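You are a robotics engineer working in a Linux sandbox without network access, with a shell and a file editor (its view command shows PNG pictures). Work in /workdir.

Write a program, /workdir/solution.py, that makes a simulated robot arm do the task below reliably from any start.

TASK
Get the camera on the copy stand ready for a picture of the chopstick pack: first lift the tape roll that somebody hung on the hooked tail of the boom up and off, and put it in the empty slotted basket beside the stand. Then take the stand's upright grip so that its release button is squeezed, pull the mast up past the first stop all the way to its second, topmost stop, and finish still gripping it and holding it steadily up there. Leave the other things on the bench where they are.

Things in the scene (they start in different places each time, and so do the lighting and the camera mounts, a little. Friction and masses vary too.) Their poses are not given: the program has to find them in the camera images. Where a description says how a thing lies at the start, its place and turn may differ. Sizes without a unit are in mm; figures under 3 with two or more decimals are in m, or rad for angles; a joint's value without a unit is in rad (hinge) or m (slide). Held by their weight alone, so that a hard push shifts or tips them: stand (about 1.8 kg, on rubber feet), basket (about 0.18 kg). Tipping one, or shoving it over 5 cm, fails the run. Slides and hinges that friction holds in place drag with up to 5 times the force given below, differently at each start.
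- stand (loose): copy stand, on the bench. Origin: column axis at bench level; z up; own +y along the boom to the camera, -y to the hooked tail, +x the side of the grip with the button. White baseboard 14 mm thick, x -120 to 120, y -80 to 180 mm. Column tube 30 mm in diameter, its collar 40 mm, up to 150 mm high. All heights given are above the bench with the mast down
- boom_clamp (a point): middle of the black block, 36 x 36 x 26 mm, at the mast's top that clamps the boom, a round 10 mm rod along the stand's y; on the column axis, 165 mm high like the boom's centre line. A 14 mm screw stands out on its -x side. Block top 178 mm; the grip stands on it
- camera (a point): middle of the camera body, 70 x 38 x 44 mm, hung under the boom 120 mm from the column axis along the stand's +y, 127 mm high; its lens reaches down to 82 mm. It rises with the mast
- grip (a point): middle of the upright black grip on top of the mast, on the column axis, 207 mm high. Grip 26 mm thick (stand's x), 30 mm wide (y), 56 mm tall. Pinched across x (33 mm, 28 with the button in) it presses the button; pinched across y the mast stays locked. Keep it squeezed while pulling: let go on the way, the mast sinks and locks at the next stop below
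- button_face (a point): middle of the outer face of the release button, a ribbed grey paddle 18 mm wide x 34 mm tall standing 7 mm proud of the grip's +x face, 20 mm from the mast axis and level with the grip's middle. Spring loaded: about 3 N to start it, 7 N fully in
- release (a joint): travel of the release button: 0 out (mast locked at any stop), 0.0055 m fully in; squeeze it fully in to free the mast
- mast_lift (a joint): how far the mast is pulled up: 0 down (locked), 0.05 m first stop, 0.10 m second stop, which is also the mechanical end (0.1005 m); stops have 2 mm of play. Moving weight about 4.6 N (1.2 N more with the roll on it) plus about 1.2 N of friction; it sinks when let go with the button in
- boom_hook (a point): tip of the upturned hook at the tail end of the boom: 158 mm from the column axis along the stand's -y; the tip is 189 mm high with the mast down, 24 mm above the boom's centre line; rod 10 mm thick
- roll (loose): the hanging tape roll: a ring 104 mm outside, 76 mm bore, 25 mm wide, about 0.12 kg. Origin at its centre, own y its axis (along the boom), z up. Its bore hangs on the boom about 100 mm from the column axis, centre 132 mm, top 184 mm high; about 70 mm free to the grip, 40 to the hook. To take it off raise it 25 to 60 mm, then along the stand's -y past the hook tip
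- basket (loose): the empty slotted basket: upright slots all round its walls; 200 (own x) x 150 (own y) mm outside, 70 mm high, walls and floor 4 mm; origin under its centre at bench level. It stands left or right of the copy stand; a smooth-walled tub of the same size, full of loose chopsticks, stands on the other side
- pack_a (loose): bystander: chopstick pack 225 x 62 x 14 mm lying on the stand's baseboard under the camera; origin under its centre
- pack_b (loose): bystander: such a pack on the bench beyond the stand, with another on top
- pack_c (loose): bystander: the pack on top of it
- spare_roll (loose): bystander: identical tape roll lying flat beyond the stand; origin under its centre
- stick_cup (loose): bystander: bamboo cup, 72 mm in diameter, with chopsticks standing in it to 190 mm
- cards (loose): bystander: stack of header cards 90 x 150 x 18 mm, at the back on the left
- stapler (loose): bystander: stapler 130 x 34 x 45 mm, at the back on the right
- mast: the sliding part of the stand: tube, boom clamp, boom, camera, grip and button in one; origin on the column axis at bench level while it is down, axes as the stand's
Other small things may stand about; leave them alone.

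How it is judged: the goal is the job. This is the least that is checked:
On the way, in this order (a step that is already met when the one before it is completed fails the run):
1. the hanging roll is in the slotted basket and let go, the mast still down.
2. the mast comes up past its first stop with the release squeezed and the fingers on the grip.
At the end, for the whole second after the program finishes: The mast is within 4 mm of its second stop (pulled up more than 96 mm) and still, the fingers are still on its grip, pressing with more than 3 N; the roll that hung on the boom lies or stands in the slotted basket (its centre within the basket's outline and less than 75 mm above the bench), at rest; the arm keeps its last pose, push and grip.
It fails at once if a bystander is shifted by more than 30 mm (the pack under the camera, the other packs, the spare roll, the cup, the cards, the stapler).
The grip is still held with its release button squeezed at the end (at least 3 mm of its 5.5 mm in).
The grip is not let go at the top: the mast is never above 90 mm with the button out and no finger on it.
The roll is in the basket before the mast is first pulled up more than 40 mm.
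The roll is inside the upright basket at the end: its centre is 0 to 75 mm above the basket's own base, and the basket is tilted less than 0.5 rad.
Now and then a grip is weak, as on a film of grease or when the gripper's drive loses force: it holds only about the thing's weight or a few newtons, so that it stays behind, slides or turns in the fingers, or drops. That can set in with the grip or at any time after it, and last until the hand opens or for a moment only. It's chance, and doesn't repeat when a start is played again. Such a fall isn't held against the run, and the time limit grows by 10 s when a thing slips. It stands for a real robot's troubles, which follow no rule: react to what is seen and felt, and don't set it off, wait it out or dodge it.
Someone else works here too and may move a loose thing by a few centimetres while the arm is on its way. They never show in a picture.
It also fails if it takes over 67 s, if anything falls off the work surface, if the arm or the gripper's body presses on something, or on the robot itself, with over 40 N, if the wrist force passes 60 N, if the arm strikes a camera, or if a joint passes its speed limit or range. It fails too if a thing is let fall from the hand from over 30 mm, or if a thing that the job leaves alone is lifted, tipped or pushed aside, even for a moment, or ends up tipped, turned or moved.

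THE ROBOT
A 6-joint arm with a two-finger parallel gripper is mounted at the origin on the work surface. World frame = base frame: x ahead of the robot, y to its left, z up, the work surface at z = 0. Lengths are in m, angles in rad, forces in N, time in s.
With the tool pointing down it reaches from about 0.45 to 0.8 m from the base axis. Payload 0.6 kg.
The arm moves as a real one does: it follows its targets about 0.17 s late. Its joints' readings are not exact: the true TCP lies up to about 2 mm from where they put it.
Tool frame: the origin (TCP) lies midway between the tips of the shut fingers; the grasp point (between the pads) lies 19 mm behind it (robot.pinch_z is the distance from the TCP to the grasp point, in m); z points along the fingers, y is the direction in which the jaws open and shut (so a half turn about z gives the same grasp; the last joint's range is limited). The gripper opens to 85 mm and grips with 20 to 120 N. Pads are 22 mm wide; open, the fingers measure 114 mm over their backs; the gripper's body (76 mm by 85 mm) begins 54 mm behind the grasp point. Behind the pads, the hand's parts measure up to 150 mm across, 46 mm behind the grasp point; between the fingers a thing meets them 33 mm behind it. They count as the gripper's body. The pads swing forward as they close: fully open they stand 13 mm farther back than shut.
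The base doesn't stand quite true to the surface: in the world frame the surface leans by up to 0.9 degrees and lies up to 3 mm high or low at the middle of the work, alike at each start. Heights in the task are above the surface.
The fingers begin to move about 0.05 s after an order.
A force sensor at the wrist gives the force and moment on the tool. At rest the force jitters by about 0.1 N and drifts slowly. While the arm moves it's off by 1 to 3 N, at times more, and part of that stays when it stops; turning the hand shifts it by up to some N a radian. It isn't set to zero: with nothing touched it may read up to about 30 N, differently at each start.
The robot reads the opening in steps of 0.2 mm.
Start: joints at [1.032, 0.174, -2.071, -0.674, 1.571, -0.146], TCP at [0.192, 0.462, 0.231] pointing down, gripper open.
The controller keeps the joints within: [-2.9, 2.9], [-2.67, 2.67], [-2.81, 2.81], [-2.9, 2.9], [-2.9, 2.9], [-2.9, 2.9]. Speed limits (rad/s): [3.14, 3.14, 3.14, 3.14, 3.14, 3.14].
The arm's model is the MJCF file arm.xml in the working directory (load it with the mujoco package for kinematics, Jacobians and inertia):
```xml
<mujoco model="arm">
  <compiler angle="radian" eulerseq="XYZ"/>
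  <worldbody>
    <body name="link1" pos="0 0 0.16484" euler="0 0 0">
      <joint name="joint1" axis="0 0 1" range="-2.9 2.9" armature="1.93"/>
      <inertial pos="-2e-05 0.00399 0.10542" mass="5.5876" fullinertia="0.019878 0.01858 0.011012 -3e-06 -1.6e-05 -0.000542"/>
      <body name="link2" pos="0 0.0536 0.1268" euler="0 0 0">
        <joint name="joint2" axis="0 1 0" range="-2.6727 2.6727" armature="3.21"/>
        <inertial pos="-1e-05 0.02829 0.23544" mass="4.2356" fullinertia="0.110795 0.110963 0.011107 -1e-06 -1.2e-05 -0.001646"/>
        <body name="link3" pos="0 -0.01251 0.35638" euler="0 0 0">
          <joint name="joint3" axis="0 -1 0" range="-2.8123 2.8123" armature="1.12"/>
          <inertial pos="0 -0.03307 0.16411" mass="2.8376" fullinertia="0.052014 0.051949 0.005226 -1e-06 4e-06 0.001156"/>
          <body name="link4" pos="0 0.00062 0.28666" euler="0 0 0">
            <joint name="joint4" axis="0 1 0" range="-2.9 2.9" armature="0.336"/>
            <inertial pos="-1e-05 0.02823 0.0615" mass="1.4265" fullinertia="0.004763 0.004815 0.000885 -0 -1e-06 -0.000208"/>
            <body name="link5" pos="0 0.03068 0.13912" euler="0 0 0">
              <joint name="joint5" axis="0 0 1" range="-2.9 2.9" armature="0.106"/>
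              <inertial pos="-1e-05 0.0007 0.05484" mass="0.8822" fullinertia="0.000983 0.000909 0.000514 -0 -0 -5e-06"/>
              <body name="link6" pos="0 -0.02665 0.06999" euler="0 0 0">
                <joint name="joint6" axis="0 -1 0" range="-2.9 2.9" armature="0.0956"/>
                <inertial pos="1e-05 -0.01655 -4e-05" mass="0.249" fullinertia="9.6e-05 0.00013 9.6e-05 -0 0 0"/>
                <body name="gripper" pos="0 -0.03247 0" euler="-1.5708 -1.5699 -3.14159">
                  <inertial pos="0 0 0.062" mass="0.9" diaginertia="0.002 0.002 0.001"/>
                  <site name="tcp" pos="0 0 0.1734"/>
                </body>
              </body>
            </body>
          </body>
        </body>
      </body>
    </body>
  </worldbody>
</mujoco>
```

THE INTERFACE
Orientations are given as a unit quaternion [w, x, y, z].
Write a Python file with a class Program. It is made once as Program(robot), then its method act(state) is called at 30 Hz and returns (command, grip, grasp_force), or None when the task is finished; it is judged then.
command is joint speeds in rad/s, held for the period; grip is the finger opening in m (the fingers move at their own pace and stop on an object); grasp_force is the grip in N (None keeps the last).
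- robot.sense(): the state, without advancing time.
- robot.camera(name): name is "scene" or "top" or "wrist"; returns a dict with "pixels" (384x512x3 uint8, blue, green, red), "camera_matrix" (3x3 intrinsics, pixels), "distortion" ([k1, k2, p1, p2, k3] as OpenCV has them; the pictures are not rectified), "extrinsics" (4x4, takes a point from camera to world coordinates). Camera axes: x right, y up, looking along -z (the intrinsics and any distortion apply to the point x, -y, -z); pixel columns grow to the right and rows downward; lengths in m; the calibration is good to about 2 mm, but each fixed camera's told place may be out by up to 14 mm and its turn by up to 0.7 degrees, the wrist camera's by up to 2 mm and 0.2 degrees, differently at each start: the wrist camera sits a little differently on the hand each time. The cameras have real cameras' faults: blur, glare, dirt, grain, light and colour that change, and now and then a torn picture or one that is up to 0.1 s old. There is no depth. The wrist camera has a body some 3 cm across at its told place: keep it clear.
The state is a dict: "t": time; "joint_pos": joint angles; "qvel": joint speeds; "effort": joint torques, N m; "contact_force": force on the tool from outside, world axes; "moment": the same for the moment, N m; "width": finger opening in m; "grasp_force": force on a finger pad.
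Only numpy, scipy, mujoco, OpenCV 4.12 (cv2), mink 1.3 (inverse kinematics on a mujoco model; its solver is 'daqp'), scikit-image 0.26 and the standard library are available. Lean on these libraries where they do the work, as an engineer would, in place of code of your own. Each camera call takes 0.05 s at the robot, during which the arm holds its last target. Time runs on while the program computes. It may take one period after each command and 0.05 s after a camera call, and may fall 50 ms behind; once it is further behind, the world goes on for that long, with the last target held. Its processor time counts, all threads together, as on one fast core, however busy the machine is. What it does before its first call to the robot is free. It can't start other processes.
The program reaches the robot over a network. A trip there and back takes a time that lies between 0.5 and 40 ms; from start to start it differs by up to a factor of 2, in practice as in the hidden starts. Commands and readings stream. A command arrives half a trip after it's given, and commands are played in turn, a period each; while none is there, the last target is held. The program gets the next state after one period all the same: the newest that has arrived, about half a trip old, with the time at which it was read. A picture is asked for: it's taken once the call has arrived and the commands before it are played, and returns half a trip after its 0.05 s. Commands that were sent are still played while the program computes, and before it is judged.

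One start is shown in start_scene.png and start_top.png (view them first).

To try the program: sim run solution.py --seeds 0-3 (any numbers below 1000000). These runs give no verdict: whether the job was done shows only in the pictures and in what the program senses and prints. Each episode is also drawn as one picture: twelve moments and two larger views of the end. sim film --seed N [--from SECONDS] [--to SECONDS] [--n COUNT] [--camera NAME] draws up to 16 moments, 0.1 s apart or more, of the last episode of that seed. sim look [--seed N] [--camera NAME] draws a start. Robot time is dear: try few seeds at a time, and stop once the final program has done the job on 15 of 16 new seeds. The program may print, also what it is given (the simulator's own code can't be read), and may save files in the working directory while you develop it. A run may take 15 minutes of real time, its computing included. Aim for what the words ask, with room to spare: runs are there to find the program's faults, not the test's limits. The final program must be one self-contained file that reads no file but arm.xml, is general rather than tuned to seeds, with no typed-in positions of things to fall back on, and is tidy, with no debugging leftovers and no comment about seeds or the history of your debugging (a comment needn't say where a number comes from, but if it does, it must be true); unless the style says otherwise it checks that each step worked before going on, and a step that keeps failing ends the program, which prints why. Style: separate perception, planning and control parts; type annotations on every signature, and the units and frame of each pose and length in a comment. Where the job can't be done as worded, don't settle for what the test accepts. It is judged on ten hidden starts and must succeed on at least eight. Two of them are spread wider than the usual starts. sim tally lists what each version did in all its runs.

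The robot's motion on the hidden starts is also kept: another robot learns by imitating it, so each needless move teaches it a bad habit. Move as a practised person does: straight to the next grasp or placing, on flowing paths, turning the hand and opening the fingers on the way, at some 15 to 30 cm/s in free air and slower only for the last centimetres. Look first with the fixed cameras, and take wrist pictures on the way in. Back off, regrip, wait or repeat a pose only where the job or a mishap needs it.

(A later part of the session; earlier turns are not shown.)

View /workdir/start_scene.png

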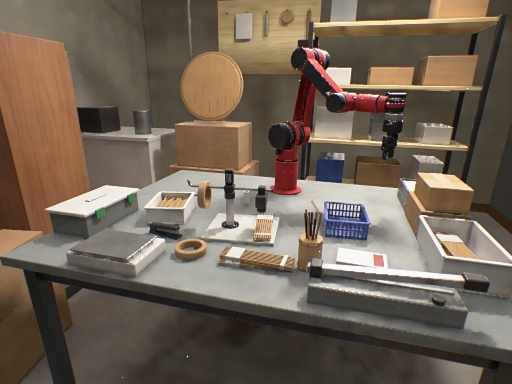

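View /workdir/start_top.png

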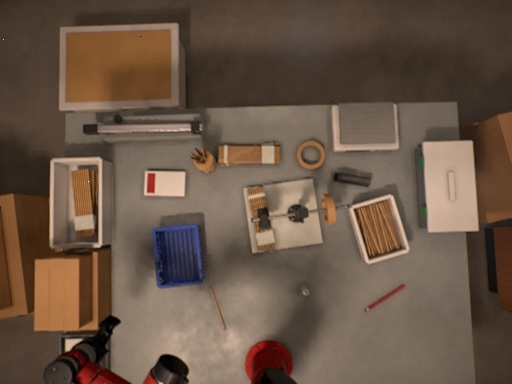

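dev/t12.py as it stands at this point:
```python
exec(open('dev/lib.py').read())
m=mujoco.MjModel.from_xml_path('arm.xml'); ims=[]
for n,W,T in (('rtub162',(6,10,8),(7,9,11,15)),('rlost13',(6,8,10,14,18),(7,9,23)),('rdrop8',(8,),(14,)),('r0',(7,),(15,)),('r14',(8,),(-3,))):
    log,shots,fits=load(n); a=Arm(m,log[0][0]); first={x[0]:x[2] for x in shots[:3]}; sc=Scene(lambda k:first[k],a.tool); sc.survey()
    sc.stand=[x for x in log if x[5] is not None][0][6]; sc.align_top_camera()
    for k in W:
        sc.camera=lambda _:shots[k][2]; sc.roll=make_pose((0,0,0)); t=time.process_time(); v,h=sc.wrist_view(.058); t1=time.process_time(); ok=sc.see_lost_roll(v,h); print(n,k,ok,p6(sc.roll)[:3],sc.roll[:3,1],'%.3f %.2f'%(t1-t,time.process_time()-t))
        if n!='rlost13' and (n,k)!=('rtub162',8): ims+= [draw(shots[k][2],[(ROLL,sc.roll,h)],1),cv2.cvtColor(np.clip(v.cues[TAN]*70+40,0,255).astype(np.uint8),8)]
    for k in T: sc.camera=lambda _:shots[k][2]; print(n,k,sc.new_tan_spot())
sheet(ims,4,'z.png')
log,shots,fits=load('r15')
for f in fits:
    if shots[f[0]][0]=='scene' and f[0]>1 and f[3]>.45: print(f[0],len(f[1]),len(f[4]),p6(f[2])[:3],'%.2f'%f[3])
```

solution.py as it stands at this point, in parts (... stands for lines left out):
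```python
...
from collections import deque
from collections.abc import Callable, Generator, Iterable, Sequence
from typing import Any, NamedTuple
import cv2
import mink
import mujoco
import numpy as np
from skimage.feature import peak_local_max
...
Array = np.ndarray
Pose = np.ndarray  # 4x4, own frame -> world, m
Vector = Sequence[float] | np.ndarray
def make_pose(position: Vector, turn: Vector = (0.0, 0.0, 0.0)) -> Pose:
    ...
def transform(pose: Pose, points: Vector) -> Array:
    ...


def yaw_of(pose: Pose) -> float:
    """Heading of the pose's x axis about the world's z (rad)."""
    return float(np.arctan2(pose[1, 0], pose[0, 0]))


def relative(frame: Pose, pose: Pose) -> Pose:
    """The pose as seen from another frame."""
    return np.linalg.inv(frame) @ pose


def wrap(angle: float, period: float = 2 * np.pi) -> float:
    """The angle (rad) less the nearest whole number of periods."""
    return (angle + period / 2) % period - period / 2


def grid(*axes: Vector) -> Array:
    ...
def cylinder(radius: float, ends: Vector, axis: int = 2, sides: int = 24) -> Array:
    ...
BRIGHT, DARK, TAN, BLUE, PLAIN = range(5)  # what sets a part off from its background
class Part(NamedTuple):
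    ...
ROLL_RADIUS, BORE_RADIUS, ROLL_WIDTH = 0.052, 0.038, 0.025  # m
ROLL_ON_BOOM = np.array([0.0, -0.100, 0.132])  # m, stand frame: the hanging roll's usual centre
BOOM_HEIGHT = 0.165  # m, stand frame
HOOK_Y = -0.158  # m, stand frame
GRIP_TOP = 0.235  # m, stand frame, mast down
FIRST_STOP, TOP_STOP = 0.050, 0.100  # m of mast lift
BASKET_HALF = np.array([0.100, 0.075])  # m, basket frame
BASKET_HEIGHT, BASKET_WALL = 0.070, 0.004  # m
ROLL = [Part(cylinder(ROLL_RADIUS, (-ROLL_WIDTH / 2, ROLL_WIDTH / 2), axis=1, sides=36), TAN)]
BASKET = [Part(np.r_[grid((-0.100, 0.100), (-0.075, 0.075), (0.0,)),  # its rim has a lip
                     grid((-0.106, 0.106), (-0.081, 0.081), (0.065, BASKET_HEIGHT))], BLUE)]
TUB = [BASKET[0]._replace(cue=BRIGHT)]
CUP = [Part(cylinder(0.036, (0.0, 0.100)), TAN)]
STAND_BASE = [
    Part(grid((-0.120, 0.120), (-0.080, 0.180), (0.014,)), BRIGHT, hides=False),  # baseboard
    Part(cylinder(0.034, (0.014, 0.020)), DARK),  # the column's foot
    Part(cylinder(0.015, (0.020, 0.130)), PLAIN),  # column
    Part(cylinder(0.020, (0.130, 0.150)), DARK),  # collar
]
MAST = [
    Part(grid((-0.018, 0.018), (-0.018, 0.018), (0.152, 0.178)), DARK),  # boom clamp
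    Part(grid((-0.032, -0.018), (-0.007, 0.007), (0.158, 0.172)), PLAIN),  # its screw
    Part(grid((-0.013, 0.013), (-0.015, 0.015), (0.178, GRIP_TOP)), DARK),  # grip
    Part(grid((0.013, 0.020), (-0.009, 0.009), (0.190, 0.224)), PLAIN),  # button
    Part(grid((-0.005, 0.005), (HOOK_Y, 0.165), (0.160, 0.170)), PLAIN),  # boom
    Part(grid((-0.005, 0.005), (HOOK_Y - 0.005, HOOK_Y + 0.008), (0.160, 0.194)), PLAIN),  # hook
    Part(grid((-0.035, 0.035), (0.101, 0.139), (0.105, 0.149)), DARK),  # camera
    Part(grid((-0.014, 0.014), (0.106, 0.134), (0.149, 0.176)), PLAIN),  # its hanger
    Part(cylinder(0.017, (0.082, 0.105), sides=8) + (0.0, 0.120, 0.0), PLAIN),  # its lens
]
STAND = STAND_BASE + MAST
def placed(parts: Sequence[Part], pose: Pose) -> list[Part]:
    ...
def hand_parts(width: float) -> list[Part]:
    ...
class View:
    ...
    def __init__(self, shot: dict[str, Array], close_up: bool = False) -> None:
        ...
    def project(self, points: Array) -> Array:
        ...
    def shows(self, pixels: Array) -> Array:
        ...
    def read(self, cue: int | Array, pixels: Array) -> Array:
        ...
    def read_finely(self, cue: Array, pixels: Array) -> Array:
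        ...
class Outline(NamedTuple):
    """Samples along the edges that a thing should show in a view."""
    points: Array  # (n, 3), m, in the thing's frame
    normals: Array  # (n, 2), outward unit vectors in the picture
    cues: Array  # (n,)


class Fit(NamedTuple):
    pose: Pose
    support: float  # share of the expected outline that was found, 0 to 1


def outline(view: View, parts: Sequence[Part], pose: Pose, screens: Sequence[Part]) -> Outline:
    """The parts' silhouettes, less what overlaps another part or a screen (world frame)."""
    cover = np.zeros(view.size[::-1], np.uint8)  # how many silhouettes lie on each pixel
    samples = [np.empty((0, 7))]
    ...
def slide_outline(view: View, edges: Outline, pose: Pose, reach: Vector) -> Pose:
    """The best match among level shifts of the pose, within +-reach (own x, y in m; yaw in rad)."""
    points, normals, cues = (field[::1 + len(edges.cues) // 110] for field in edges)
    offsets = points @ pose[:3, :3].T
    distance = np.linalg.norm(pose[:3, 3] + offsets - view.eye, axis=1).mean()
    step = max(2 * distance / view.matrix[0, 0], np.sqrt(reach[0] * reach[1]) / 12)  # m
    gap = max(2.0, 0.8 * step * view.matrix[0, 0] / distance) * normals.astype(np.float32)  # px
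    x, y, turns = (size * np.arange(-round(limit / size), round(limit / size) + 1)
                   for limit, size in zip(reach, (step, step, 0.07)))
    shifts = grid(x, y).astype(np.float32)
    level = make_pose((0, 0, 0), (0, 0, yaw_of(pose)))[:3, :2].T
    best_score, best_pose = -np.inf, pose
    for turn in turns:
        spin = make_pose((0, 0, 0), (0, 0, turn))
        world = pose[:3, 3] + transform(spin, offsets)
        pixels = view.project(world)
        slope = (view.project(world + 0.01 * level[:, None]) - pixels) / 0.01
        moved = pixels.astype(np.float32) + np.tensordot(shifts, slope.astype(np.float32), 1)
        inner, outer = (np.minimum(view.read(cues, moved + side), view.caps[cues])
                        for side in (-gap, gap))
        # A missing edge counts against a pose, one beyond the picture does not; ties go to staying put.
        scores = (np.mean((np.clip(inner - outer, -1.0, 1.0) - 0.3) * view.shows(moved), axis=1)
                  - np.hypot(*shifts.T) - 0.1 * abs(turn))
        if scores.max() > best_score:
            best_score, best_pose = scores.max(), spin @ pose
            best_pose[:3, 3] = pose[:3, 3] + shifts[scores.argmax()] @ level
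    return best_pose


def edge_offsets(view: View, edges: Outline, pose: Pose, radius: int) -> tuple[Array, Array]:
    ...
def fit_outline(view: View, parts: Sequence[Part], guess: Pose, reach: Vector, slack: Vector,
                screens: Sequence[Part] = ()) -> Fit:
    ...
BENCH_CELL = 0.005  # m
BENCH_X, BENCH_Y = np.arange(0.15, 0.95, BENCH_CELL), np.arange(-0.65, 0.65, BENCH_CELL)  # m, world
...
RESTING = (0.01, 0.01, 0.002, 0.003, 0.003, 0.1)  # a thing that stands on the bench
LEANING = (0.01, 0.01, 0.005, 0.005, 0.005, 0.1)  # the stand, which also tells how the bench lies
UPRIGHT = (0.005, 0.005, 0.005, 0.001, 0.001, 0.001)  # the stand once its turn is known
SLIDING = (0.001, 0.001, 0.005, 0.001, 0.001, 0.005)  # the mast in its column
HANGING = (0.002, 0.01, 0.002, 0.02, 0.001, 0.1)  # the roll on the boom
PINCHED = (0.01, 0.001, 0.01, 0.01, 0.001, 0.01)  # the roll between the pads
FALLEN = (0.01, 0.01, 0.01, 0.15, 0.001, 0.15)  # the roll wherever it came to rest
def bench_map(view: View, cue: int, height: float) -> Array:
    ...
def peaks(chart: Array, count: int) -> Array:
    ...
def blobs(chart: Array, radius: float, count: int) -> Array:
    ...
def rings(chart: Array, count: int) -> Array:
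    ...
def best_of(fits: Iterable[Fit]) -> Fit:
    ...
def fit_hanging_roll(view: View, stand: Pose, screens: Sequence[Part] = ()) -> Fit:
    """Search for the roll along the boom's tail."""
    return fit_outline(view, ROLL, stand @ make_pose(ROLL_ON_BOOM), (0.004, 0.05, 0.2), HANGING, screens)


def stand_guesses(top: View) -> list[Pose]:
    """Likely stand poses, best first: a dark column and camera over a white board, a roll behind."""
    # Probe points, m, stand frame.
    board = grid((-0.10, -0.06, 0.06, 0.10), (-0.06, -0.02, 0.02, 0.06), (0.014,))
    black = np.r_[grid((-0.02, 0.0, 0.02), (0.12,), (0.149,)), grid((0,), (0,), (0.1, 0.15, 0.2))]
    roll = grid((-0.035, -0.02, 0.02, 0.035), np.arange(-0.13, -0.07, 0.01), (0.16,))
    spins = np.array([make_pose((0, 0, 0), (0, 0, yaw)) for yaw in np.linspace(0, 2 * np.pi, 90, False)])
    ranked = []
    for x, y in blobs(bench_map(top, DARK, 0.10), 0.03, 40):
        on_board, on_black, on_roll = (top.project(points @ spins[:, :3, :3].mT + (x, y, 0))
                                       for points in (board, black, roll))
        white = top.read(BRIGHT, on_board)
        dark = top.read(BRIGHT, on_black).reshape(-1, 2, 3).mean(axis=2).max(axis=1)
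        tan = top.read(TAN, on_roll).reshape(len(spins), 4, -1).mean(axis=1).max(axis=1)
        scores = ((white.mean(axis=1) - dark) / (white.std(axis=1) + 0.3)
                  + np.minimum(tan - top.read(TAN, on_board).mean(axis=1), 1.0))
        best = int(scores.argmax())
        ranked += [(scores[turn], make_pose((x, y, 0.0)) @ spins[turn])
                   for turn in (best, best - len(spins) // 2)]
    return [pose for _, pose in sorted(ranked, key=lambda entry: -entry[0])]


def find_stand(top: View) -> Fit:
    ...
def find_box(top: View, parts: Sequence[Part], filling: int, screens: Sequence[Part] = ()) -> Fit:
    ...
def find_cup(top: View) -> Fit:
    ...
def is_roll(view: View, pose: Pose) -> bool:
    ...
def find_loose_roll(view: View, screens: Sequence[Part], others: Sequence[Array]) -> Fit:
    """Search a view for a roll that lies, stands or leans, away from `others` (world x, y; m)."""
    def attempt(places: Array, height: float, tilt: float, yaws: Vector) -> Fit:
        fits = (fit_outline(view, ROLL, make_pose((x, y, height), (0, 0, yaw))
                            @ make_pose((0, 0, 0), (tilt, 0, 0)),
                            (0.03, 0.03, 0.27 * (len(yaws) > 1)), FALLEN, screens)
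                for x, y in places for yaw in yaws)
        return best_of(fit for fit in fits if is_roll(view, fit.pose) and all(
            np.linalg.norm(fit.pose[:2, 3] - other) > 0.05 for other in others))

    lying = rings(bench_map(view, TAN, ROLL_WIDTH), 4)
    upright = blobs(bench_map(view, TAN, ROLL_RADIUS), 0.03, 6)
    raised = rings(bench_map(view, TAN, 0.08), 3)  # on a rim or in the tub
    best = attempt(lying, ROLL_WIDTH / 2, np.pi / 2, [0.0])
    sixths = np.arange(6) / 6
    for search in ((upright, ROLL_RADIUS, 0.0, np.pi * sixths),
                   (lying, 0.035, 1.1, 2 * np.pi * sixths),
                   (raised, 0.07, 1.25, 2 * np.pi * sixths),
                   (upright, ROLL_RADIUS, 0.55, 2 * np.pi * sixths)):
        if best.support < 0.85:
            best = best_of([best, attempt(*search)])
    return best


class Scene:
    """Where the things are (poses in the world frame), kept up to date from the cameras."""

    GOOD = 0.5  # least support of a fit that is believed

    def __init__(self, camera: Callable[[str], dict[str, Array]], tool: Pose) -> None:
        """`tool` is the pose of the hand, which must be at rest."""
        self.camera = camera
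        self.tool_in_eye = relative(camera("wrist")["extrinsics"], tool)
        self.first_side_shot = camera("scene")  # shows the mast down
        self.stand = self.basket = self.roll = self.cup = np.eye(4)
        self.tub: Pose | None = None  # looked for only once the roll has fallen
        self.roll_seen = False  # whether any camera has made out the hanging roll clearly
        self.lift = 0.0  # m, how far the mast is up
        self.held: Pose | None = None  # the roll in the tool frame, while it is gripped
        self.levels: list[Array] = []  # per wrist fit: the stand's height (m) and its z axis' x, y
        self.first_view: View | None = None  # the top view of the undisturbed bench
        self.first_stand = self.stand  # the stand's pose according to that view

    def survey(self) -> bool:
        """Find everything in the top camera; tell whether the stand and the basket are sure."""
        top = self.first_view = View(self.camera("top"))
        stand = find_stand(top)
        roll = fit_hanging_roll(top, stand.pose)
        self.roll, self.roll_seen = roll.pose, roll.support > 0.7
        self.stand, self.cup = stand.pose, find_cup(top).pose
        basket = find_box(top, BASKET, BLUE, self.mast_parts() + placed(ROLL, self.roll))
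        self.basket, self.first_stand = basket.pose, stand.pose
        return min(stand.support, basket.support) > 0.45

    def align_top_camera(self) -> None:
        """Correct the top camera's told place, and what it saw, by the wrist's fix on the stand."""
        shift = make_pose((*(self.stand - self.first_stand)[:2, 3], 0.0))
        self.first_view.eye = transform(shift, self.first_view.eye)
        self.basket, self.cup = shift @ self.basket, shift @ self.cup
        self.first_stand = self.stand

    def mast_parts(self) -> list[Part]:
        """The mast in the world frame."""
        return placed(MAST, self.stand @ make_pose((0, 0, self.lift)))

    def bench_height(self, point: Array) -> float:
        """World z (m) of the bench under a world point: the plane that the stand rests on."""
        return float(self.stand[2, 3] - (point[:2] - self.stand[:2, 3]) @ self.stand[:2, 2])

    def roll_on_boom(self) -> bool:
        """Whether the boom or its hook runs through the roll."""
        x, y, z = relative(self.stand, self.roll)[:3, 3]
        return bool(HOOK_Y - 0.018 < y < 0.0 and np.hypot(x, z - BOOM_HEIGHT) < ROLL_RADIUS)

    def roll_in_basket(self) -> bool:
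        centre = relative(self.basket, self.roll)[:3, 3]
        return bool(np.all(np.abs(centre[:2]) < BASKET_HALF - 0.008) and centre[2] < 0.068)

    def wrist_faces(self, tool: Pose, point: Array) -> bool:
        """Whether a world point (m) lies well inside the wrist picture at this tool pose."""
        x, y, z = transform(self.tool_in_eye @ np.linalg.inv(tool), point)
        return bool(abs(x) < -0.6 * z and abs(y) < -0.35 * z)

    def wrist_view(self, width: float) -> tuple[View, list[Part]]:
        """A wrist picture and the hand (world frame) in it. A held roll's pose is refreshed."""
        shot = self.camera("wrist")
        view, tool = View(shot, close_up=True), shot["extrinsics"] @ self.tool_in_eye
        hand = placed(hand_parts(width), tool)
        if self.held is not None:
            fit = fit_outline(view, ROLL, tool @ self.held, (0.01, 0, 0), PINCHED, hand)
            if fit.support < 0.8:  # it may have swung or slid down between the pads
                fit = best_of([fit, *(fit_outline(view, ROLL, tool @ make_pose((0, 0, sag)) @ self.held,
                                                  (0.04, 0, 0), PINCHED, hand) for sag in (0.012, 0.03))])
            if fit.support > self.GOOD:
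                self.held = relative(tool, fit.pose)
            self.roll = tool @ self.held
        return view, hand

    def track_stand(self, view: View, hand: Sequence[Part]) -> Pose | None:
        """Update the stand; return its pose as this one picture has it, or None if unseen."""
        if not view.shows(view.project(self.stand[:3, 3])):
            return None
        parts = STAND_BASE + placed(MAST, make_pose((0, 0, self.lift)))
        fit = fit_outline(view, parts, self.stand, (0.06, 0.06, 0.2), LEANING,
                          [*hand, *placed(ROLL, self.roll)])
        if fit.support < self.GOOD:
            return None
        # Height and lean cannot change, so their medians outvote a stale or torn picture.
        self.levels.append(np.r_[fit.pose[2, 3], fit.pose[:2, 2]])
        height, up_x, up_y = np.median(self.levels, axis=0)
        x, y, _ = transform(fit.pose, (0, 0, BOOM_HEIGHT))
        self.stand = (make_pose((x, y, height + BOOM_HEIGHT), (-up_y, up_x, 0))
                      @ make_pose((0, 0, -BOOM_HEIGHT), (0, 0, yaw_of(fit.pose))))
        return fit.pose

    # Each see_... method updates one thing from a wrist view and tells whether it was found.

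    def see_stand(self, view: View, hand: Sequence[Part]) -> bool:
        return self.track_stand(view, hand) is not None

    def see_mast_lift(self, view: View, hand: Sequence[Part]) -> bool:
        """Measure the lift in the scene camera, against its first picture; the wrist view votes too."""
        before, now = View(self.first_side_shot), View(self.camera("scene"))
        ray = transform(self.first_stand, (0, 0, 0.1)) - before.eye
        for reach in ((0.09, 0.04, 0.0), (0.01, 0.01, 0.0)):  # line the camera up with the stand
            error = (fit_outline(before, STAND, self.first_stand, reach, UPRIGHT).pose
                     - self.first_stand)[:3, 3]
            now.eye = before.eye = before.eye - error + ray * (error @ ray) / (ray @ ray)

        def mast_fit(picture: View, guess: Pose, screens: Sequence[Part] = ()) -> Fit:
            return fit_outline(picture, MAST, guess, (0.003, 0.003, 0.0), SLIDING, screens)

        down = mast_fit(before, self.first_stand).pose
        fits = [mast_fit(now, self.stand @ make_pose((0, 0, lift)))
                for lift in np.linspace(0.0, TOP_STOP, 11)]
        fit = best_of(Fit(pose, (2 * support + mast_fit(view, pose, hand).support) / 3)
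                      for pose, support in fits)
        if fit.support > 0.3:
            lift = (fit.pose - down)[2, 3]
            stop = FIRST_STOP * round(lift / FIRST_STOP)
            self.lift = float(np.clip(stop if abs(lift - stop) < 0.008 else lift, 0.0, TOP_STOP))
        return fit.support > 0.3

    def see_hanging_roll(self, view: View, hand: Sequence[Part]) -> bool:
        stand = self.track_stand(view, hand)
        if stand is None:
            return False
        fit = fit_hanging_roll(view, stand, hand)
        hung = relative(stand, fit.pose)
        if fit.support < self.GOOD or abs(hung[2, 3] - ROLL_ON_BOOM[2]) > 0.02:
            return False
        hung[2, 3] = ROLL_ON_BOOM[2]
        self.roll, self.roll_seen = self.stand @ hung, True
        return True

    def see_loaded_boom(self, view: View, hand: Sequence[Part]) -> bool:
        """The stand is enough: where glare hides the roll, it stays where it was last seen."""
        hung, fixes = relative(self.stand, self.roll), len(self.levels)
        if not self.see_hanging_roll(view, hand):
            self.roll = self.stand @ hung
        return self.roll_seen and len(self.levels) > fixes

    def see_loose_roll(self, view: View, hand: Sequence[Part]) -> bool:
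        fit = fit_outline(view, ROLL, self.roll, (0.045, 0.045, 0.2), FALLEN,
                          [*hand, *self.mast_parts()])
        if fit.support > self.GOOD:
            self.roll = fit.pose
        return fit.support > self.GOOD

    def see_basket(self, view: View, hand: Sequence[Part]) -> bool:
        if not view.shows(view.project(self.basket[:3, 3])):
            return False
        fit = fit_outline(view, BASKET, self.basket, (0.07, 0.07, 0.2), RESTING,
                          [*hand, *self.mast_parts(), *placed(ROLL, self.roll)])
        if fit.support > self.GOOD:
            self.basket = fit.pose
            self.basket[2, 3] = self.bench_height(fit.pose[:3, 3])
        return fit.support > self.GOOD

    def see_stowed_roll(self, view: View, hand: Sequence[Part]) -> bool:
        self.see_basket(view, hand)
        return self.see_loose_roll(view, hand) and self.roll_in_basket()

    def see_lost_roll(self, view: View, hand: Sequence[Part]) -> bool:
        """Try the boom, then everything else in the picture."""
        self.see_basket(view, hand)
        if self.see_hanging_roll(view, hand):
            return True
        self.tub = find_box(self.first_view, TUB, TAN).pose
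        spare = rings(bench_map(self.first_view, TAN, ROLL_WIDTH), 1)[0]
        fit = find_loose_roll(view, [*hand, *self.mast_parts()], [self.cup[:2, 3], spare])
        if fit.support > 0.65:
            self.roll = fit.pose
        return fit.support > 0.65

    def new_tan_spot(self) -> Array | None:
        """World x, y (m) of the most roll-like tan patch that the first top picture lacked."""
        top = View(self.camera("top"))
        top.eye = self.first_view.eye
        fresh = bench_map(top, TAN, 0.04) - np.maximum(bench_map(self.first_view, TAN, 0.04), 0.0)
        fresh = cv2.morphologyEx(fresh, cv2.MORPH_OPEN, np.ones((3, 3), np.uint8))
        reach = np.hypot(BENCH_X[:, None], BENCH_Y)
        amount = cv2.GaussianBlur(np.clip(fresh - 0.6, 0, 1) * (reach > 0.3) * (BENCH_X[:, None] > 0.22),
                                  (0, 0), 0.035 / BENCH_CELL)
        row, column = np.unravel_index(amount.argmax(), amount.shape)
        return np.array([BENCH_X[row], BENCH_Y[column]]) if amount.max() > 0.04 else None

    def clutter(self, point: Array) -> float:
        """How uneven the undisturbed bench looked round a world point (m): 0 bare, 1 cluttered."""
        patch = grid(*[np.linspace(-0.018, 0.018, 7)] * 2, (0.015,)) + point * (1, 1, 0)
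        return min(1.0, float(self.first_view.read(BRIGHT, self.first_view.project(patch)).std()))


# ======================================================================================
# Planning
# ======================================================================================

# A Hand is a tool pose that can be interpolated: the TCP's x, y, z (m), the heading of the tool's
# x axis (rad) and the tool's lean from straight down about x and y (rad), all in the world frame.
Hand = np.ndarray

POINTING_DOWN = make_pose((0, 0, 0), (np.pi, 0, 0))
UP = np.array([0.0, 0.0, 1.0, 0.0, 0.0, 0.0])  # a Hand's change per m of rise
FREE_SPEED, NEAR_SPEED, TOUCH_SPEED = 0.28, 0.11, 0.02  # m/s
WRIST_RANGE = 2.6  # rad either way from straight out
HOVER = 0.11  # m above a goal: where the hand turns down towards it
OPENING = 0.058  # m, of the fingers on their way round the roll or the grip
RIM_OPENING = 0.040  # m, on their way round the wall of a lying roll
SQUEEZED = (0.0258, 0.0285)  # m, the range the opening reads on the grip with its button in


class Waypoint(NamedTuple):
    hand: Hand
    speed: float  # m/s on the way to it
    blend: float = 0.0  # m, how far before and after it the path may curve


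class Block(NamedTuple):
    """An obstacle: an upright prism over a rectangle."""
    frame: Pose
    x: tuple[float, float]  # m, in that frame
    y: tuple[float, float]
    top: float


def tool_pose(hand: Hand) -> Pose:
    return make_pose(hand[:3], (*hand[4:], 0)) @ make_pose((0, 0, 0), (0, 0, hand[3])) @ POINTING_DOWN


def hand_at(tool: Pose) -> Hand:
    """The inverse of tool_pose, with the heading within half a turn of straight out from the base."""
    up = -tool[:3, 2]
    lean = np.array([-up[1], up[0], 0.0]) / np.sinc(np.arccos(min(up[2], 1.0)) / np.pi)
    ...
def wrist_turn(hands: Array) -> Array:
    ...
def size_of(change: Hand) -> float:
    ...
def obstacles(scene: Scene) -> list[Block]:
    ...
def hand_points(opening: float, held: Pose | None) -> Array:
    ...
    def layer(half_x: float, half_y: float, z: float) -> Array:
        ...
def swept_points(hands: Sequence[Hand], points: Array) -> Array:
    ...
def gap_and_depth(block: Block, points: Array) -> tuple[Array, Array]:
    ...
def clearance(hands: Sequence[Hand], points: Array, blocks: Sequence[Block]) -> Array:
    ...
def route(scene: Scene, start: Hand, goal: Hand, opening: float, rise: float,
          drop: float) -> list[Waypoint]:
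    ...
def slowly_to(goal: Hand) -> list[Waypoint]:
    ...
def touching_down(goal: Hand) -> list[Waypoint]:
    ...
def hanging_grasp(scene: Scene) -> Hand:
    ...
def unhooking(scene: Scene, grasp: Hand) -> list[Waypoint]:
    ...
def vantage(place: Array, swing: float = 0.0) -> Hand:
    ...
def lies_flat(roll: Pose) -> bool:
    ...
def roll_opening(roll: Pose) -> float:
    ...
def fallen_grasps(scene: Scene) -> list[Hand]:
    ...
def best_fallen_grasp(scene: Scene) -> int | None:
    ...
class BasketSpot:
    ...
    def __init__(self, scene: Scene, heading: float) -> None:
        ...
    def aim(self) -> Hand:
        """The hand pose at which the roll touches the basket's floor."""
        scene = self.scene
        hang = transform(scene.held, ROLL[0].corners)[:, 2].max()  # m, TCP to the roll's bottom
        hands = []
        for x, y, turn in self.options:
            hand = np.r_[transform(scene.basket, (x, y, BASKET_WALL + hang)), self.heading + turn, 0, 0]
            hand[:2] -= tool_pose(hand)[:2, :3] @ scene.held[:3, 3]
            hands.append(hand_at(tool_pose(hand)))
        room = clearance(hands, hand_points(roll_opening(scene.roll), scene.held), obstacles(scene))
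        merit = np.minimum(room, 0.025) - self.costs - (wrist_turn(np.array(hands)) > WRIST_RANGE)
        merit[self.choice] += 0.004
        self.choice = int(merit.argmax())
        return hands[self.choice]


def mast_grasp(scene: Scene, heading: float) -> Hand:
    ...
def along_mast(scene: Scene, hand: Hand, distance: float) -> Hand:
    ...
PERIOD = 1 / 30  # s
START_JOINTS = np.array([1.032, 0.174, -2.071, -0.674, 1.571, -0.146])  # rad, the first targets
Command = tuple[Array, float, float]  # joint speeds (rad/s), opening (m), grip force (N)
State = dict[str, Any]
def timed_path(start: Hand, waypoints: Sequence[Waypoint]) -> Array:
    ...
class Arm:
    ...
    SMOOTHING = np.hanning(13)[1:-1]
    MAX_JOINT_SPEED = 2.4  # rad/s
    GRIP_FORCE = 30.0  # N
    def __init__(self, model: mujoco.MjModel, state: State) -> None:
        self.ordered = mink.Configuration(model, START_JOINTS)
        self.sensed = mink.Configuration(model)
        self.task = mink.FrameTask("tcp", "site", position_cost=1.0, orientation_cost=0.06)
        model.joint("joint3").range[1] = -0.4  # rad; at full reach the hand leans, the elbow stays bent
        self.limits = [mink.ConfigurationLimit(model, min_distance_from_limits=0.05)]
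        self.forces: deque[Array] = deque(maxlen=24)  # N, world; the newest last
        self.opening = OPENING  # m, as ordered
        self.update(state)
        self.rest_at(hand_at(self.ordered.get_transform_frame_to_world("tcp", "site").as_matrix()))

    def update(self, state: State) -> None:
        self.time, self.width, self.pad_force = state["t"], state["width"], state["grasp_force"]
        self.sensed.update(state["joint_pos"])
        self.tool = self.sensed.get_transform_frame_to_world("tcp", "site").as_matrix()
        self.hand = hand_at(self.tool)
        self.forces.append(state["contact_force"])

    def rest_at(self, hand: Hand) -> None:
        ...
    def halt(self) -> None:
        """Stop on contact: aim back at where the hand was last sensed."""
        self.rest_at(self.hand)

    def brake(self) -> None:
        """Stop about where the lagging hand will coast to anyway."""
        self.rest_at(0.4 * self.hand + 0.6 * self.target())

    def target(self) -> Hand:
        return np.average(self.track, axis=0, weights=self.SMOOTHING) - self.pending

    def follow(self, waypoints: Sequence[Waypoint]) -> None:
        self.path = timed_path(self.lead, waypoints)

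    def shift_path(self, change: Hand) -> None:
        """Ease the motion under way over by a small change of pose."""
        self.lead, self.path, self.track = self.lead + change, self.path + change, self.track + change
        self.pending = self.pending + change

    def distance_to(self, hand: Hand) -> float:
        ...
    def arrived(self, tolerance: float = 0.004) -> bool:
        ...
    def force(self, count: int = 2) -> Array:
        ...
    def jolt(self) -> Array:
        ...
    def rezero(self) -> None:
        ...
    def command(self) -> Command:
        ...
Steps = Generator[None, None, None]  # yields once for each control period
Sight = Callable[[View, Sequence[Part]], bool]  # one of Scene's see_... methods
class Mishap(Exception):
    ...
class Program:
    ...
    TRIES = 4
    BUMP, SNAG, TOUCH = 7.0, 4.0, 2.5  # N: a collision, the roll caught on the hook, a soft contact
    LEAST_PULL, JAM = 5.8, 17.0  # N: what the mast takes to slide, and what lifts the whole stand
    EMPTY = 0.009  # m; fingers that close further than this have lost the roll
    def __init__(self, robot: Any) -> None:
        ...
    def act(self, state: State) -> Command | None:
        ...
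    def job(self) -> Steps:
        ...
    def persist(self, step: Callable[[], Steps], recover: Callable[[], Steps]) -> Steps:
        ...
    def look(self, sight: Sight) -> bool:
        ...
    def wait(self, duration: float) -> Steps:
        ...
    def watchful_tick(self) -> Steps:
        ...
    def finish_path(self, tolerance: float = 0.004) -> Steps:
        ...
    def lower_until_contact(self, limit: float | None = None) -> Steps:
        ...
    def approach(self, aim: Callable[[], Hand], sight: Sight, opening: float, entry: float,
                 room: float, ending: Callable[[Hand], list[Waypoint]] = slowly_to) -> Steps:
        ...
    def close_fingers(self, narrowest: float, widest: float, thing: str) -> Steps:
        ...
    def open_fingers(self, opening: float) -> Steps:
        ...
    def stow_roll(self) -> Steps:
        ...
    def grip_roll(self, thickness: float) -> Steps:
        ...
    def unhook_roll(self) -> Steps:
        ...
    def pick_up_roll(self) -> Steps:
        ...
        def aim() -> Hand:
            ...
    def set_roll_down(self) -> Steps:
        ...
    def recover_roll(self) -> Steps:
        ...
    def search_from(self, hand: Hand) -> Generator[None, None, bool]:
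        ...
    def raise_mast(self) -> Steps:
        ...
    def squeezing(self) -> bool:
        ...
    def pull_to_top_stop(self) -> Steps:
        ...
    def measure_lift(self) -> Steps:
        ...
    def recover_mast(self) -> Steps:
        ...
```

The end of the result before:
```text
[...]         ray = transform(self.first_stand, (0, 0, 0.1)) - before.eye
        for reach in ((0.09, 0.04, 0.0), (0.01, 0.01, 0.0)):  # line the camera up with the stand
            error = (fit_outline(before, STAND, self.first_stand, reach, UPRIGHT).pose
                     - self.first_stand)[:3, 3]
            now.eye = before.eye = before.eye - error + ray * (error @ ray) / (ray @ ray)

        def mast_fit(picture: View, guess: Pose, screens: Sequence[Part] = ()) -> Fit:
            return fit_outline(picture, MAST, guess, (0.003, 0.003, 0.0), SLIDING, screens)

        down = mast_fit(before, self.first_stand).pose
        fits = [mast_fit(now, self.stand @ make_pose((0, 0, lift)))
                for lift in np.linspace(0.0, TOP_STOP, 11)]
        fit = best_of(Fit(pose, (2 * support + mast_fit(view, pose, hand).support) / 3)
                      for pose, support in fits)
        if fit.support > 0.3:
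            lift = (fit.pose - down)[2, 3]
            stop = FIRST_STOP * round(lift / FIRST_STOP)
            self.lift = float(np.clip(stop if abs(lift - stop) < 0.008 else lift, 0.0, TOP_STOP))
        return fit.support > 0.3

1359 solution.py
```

```bash
cd /workdir; python - <<'E'
s=open('solution.py').read()
for a,b in [
("# A missing edge counts against a pose, one beyond the picture does not; ties go to staying put.","# A missing edge counts against a pose, one beyond the picture does not; ties stay put."),
("(0.004, 0.05, 0.2), HANGING, screens)","(0.004, 0.05, 0.2), HANGING,\n                       screens)"),
("make_pose((0, 0, 0), (0, 0, yaw)) for yaw in np.linspace(0, 2 * np.pi, 90, False)])","make_pose((0, 0, 0), (0, 0, yaw))\n                      for yaw in np.linspace(0, 2 * np.pi, 90, endpoint=False)])"),
("""                fit = best_of([fit, *(fit_outline(view, ROLL, tool @ make_pose((0, 0, sag)) @ self.held,
                                                  (0.04, 0, 0), PINCHED, hand) for sag in (0.012, 0.03))])
""","""                lower = [tool @ make_pose((0, 0, sag)) @ self.held for sag in (0.012, 0.03)]
                fit = best_of([fit, *(fit_outline(view, ROLL, guess, (0.04, 0, 0), PINCHED, hand)
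                                      for guess in lower)])
"""),
("against its first picture; the wrist view votes too.","against its first picture; the wrist votes too."),
("""        amount = cv2.GaussianBlur(np.clip(fresh - 0.6, 0, 1) * (reach > 0.3) * (BENCH_X[:, None] > 0.22),
                                  (0, 0), 0.035 / BENCH_CELL)""","""        amount = cv2.GaussianBlur(np.clip(fresh - 0.6, 0, 1) * in_reach, (0, 0), 0.035 / BENCH_CELL)"""),
("        reach = np.hypot(BENCH_X[:, None], BENCH_Y)\n","        in_reach = (np.hypot(BENCH_X[:, None], BENCH_Y) > 0.3) & (BENCH_X[:, None] > 0.22)\n"),
("            hand = np.r_[transform(scene.basket, (x, y, BASKET_WALL + hang)), self.heading + turn, 0, 0]","            over_centre = transform(scene.basket, (x, y, BASKET_WALL + hang))  # m, world\n            hand = np.r_[over_centre, self.heading + turn, 0, 0]"),
("# rad; at full reach the hand leans, the elbow stays bent","# rad; the elbow stays bent even at full reach"),
('tool)\n        self.first_side','tool)  # wrist camera frame\n        self.first_side'),
("    def roll_in_basket(self) -> bool:\n",'    def roll_in_basket(self) -> bool:\n        """Whether the roll\'s centre is inside the walls and below the rim."""\n'),
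("def tool_pose(hand: Hand) -> Pose:\n",'def tool_pose(hand: Hand) -> Pose:\n    """The tool\'s pose in the world frame."""\n'),
("    def target(self) -> Hand:\n",'    def target(self) -> Hand:\n        """The pose that the joints are being sent to now."""\n'),
("    def follow(self, waypoints: Sequence[Waypoint]) -> None:\n",'    def follow(self, waypoints: Sequence[Waypoint]) -> None:\n        """Replace the path by one from the lead point through the waypoints."""\n'),
("    def update(self, state: State) -> None:\n",'    def update(self, state: State) -> None:\n        """Take in the time (s), the opening (m), the forces (N) and the tool\'s pose (world)."""\n'),
("class Fit(NamedTuple):\n    pose: Pose\n","class Fit(NamedTuple):\n    pose: Pose  # world frame\n"),
("    hand: Hand\n    speed","    hand: Hand  # world frame\n    speed"),
("    frame: Pose\n    x: tuple[float, float]  # m, in that frame\n    y: tuple[float, float]\n    top: float\n","    frame: Pose  # in the world frame\n    x: tuple[float, float]  # m, in `frame`\n    y: tuple[float, float]  # m, in `frame`\n    top: float  # m, in `frame`\n"),
]:
    assert a in s,a; s=s.replace(a,b)
open('solution.py','w').write(s)
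import ast
for n in ast.walk(ast.parse(s)):
    if isinstance(n,ast.FunctionDef):
        if n.returns is None or any(a.annotation is None for a in n.args.args if a.arg!='self'): print('unannotated',n.name)
E
rm src/*.py; cp solution.py src/all.py; python -m pyflakes solution.py; grep -n "print(" solution.py; OMP_NUM_THREADS=1 python dev/t12.py | head -22 | tail -8; sim run solution.py --seeds 5000-5003
```

```text
1045:            print(f"Giving up: {mishap}.")
1054:        print("Done: the roll is in the basket and the mast is held at its top stop,",
1068:                print(f"At {self.arm.time:.1f} s {mishap}; trying again.")
rlost13 23 None
rdrop8 8 True [ 529.3 -324.8    8.7] [0.0952 0.0915 0.9912] 0.004 0.16
rdrop8 14 [ 0.515 -0.54 ]
r0 7 True [ 397.1 -207.7   44.3] [-0.5844 -0.8115 -0.009 ] 0.004 0.44
r0 15 [0.425 0.39 ]
r14 8 True [ 452.4 -387.2   36.3] [0.0083 0.7168 0.6973] 0.004 0.46
r14 -3 [ 0.44  -0.385]
12 13 0 [581.1  -9.5  -0.8] 0.91
seed 5000: ran (15.8 s, 0.07 s of it while the program computed)
  peaks (forces smoothed over 0.04 s; joint_speed as a share of its limit): {'wrist_N': 13.69, 'joint_speed': 0.54}; upsets: ['basket was moved 32 mm at 0.9 s']
  printed:
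    Done: the roll is in the basket and the mast is held at its top stop, felt at a lift of 101 mm.
seed 5001: ran (17.32 s, 0.07 s of it while the program computed)
  peaks (forces smoothed over 0.04 s; joint_speed as a share of its limit): {'wrist_N': 16.18, 'joint_speed': 0.47}
  printed:
    Done: the roll is in the basket and the mast is held at its top stop, felt at a lift of 102 mm.
seed 5002: ran (16.27 s, 0.08 s of it while the program computed)
  peaks (forces smoothed over 0.04 s; joint_speed as a share of its limit): {'wrist_N': 15.58, 'joint_speed': 0.5}; upsets: ['basket was moved 31 mm at 7.6 s']
  printed:
    Done: the roll is in the basket and the mast is held at its top stop, felt at a lift of 102 mm.
seed 5003: ran (16.29 s, 0.07 s of it while the program computed)
  peaks (forces smoothed over 0.04 s; joint_speed as a share of its limit): {'wrist_N': 15.69, 'joint_speed': 0.31}; upsets: ['basket was moved 25 mm at 7.9 s']
  printed:
    Done: the roll is in the basket and the mast is held at its top stop, felt at a lift of 102 mm.
seed 5000 drawn, picture: /workdir/pics/film_44_5000.png
seed 5001 drawn, picture: /workdir/pics/film_44_5001.png
seed 5002 drawn, picture: /workdir/pics/film_44_5002.png
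seed 5003 drawn, picture: /workdir/pics/film_44_5003.png
4 run
```

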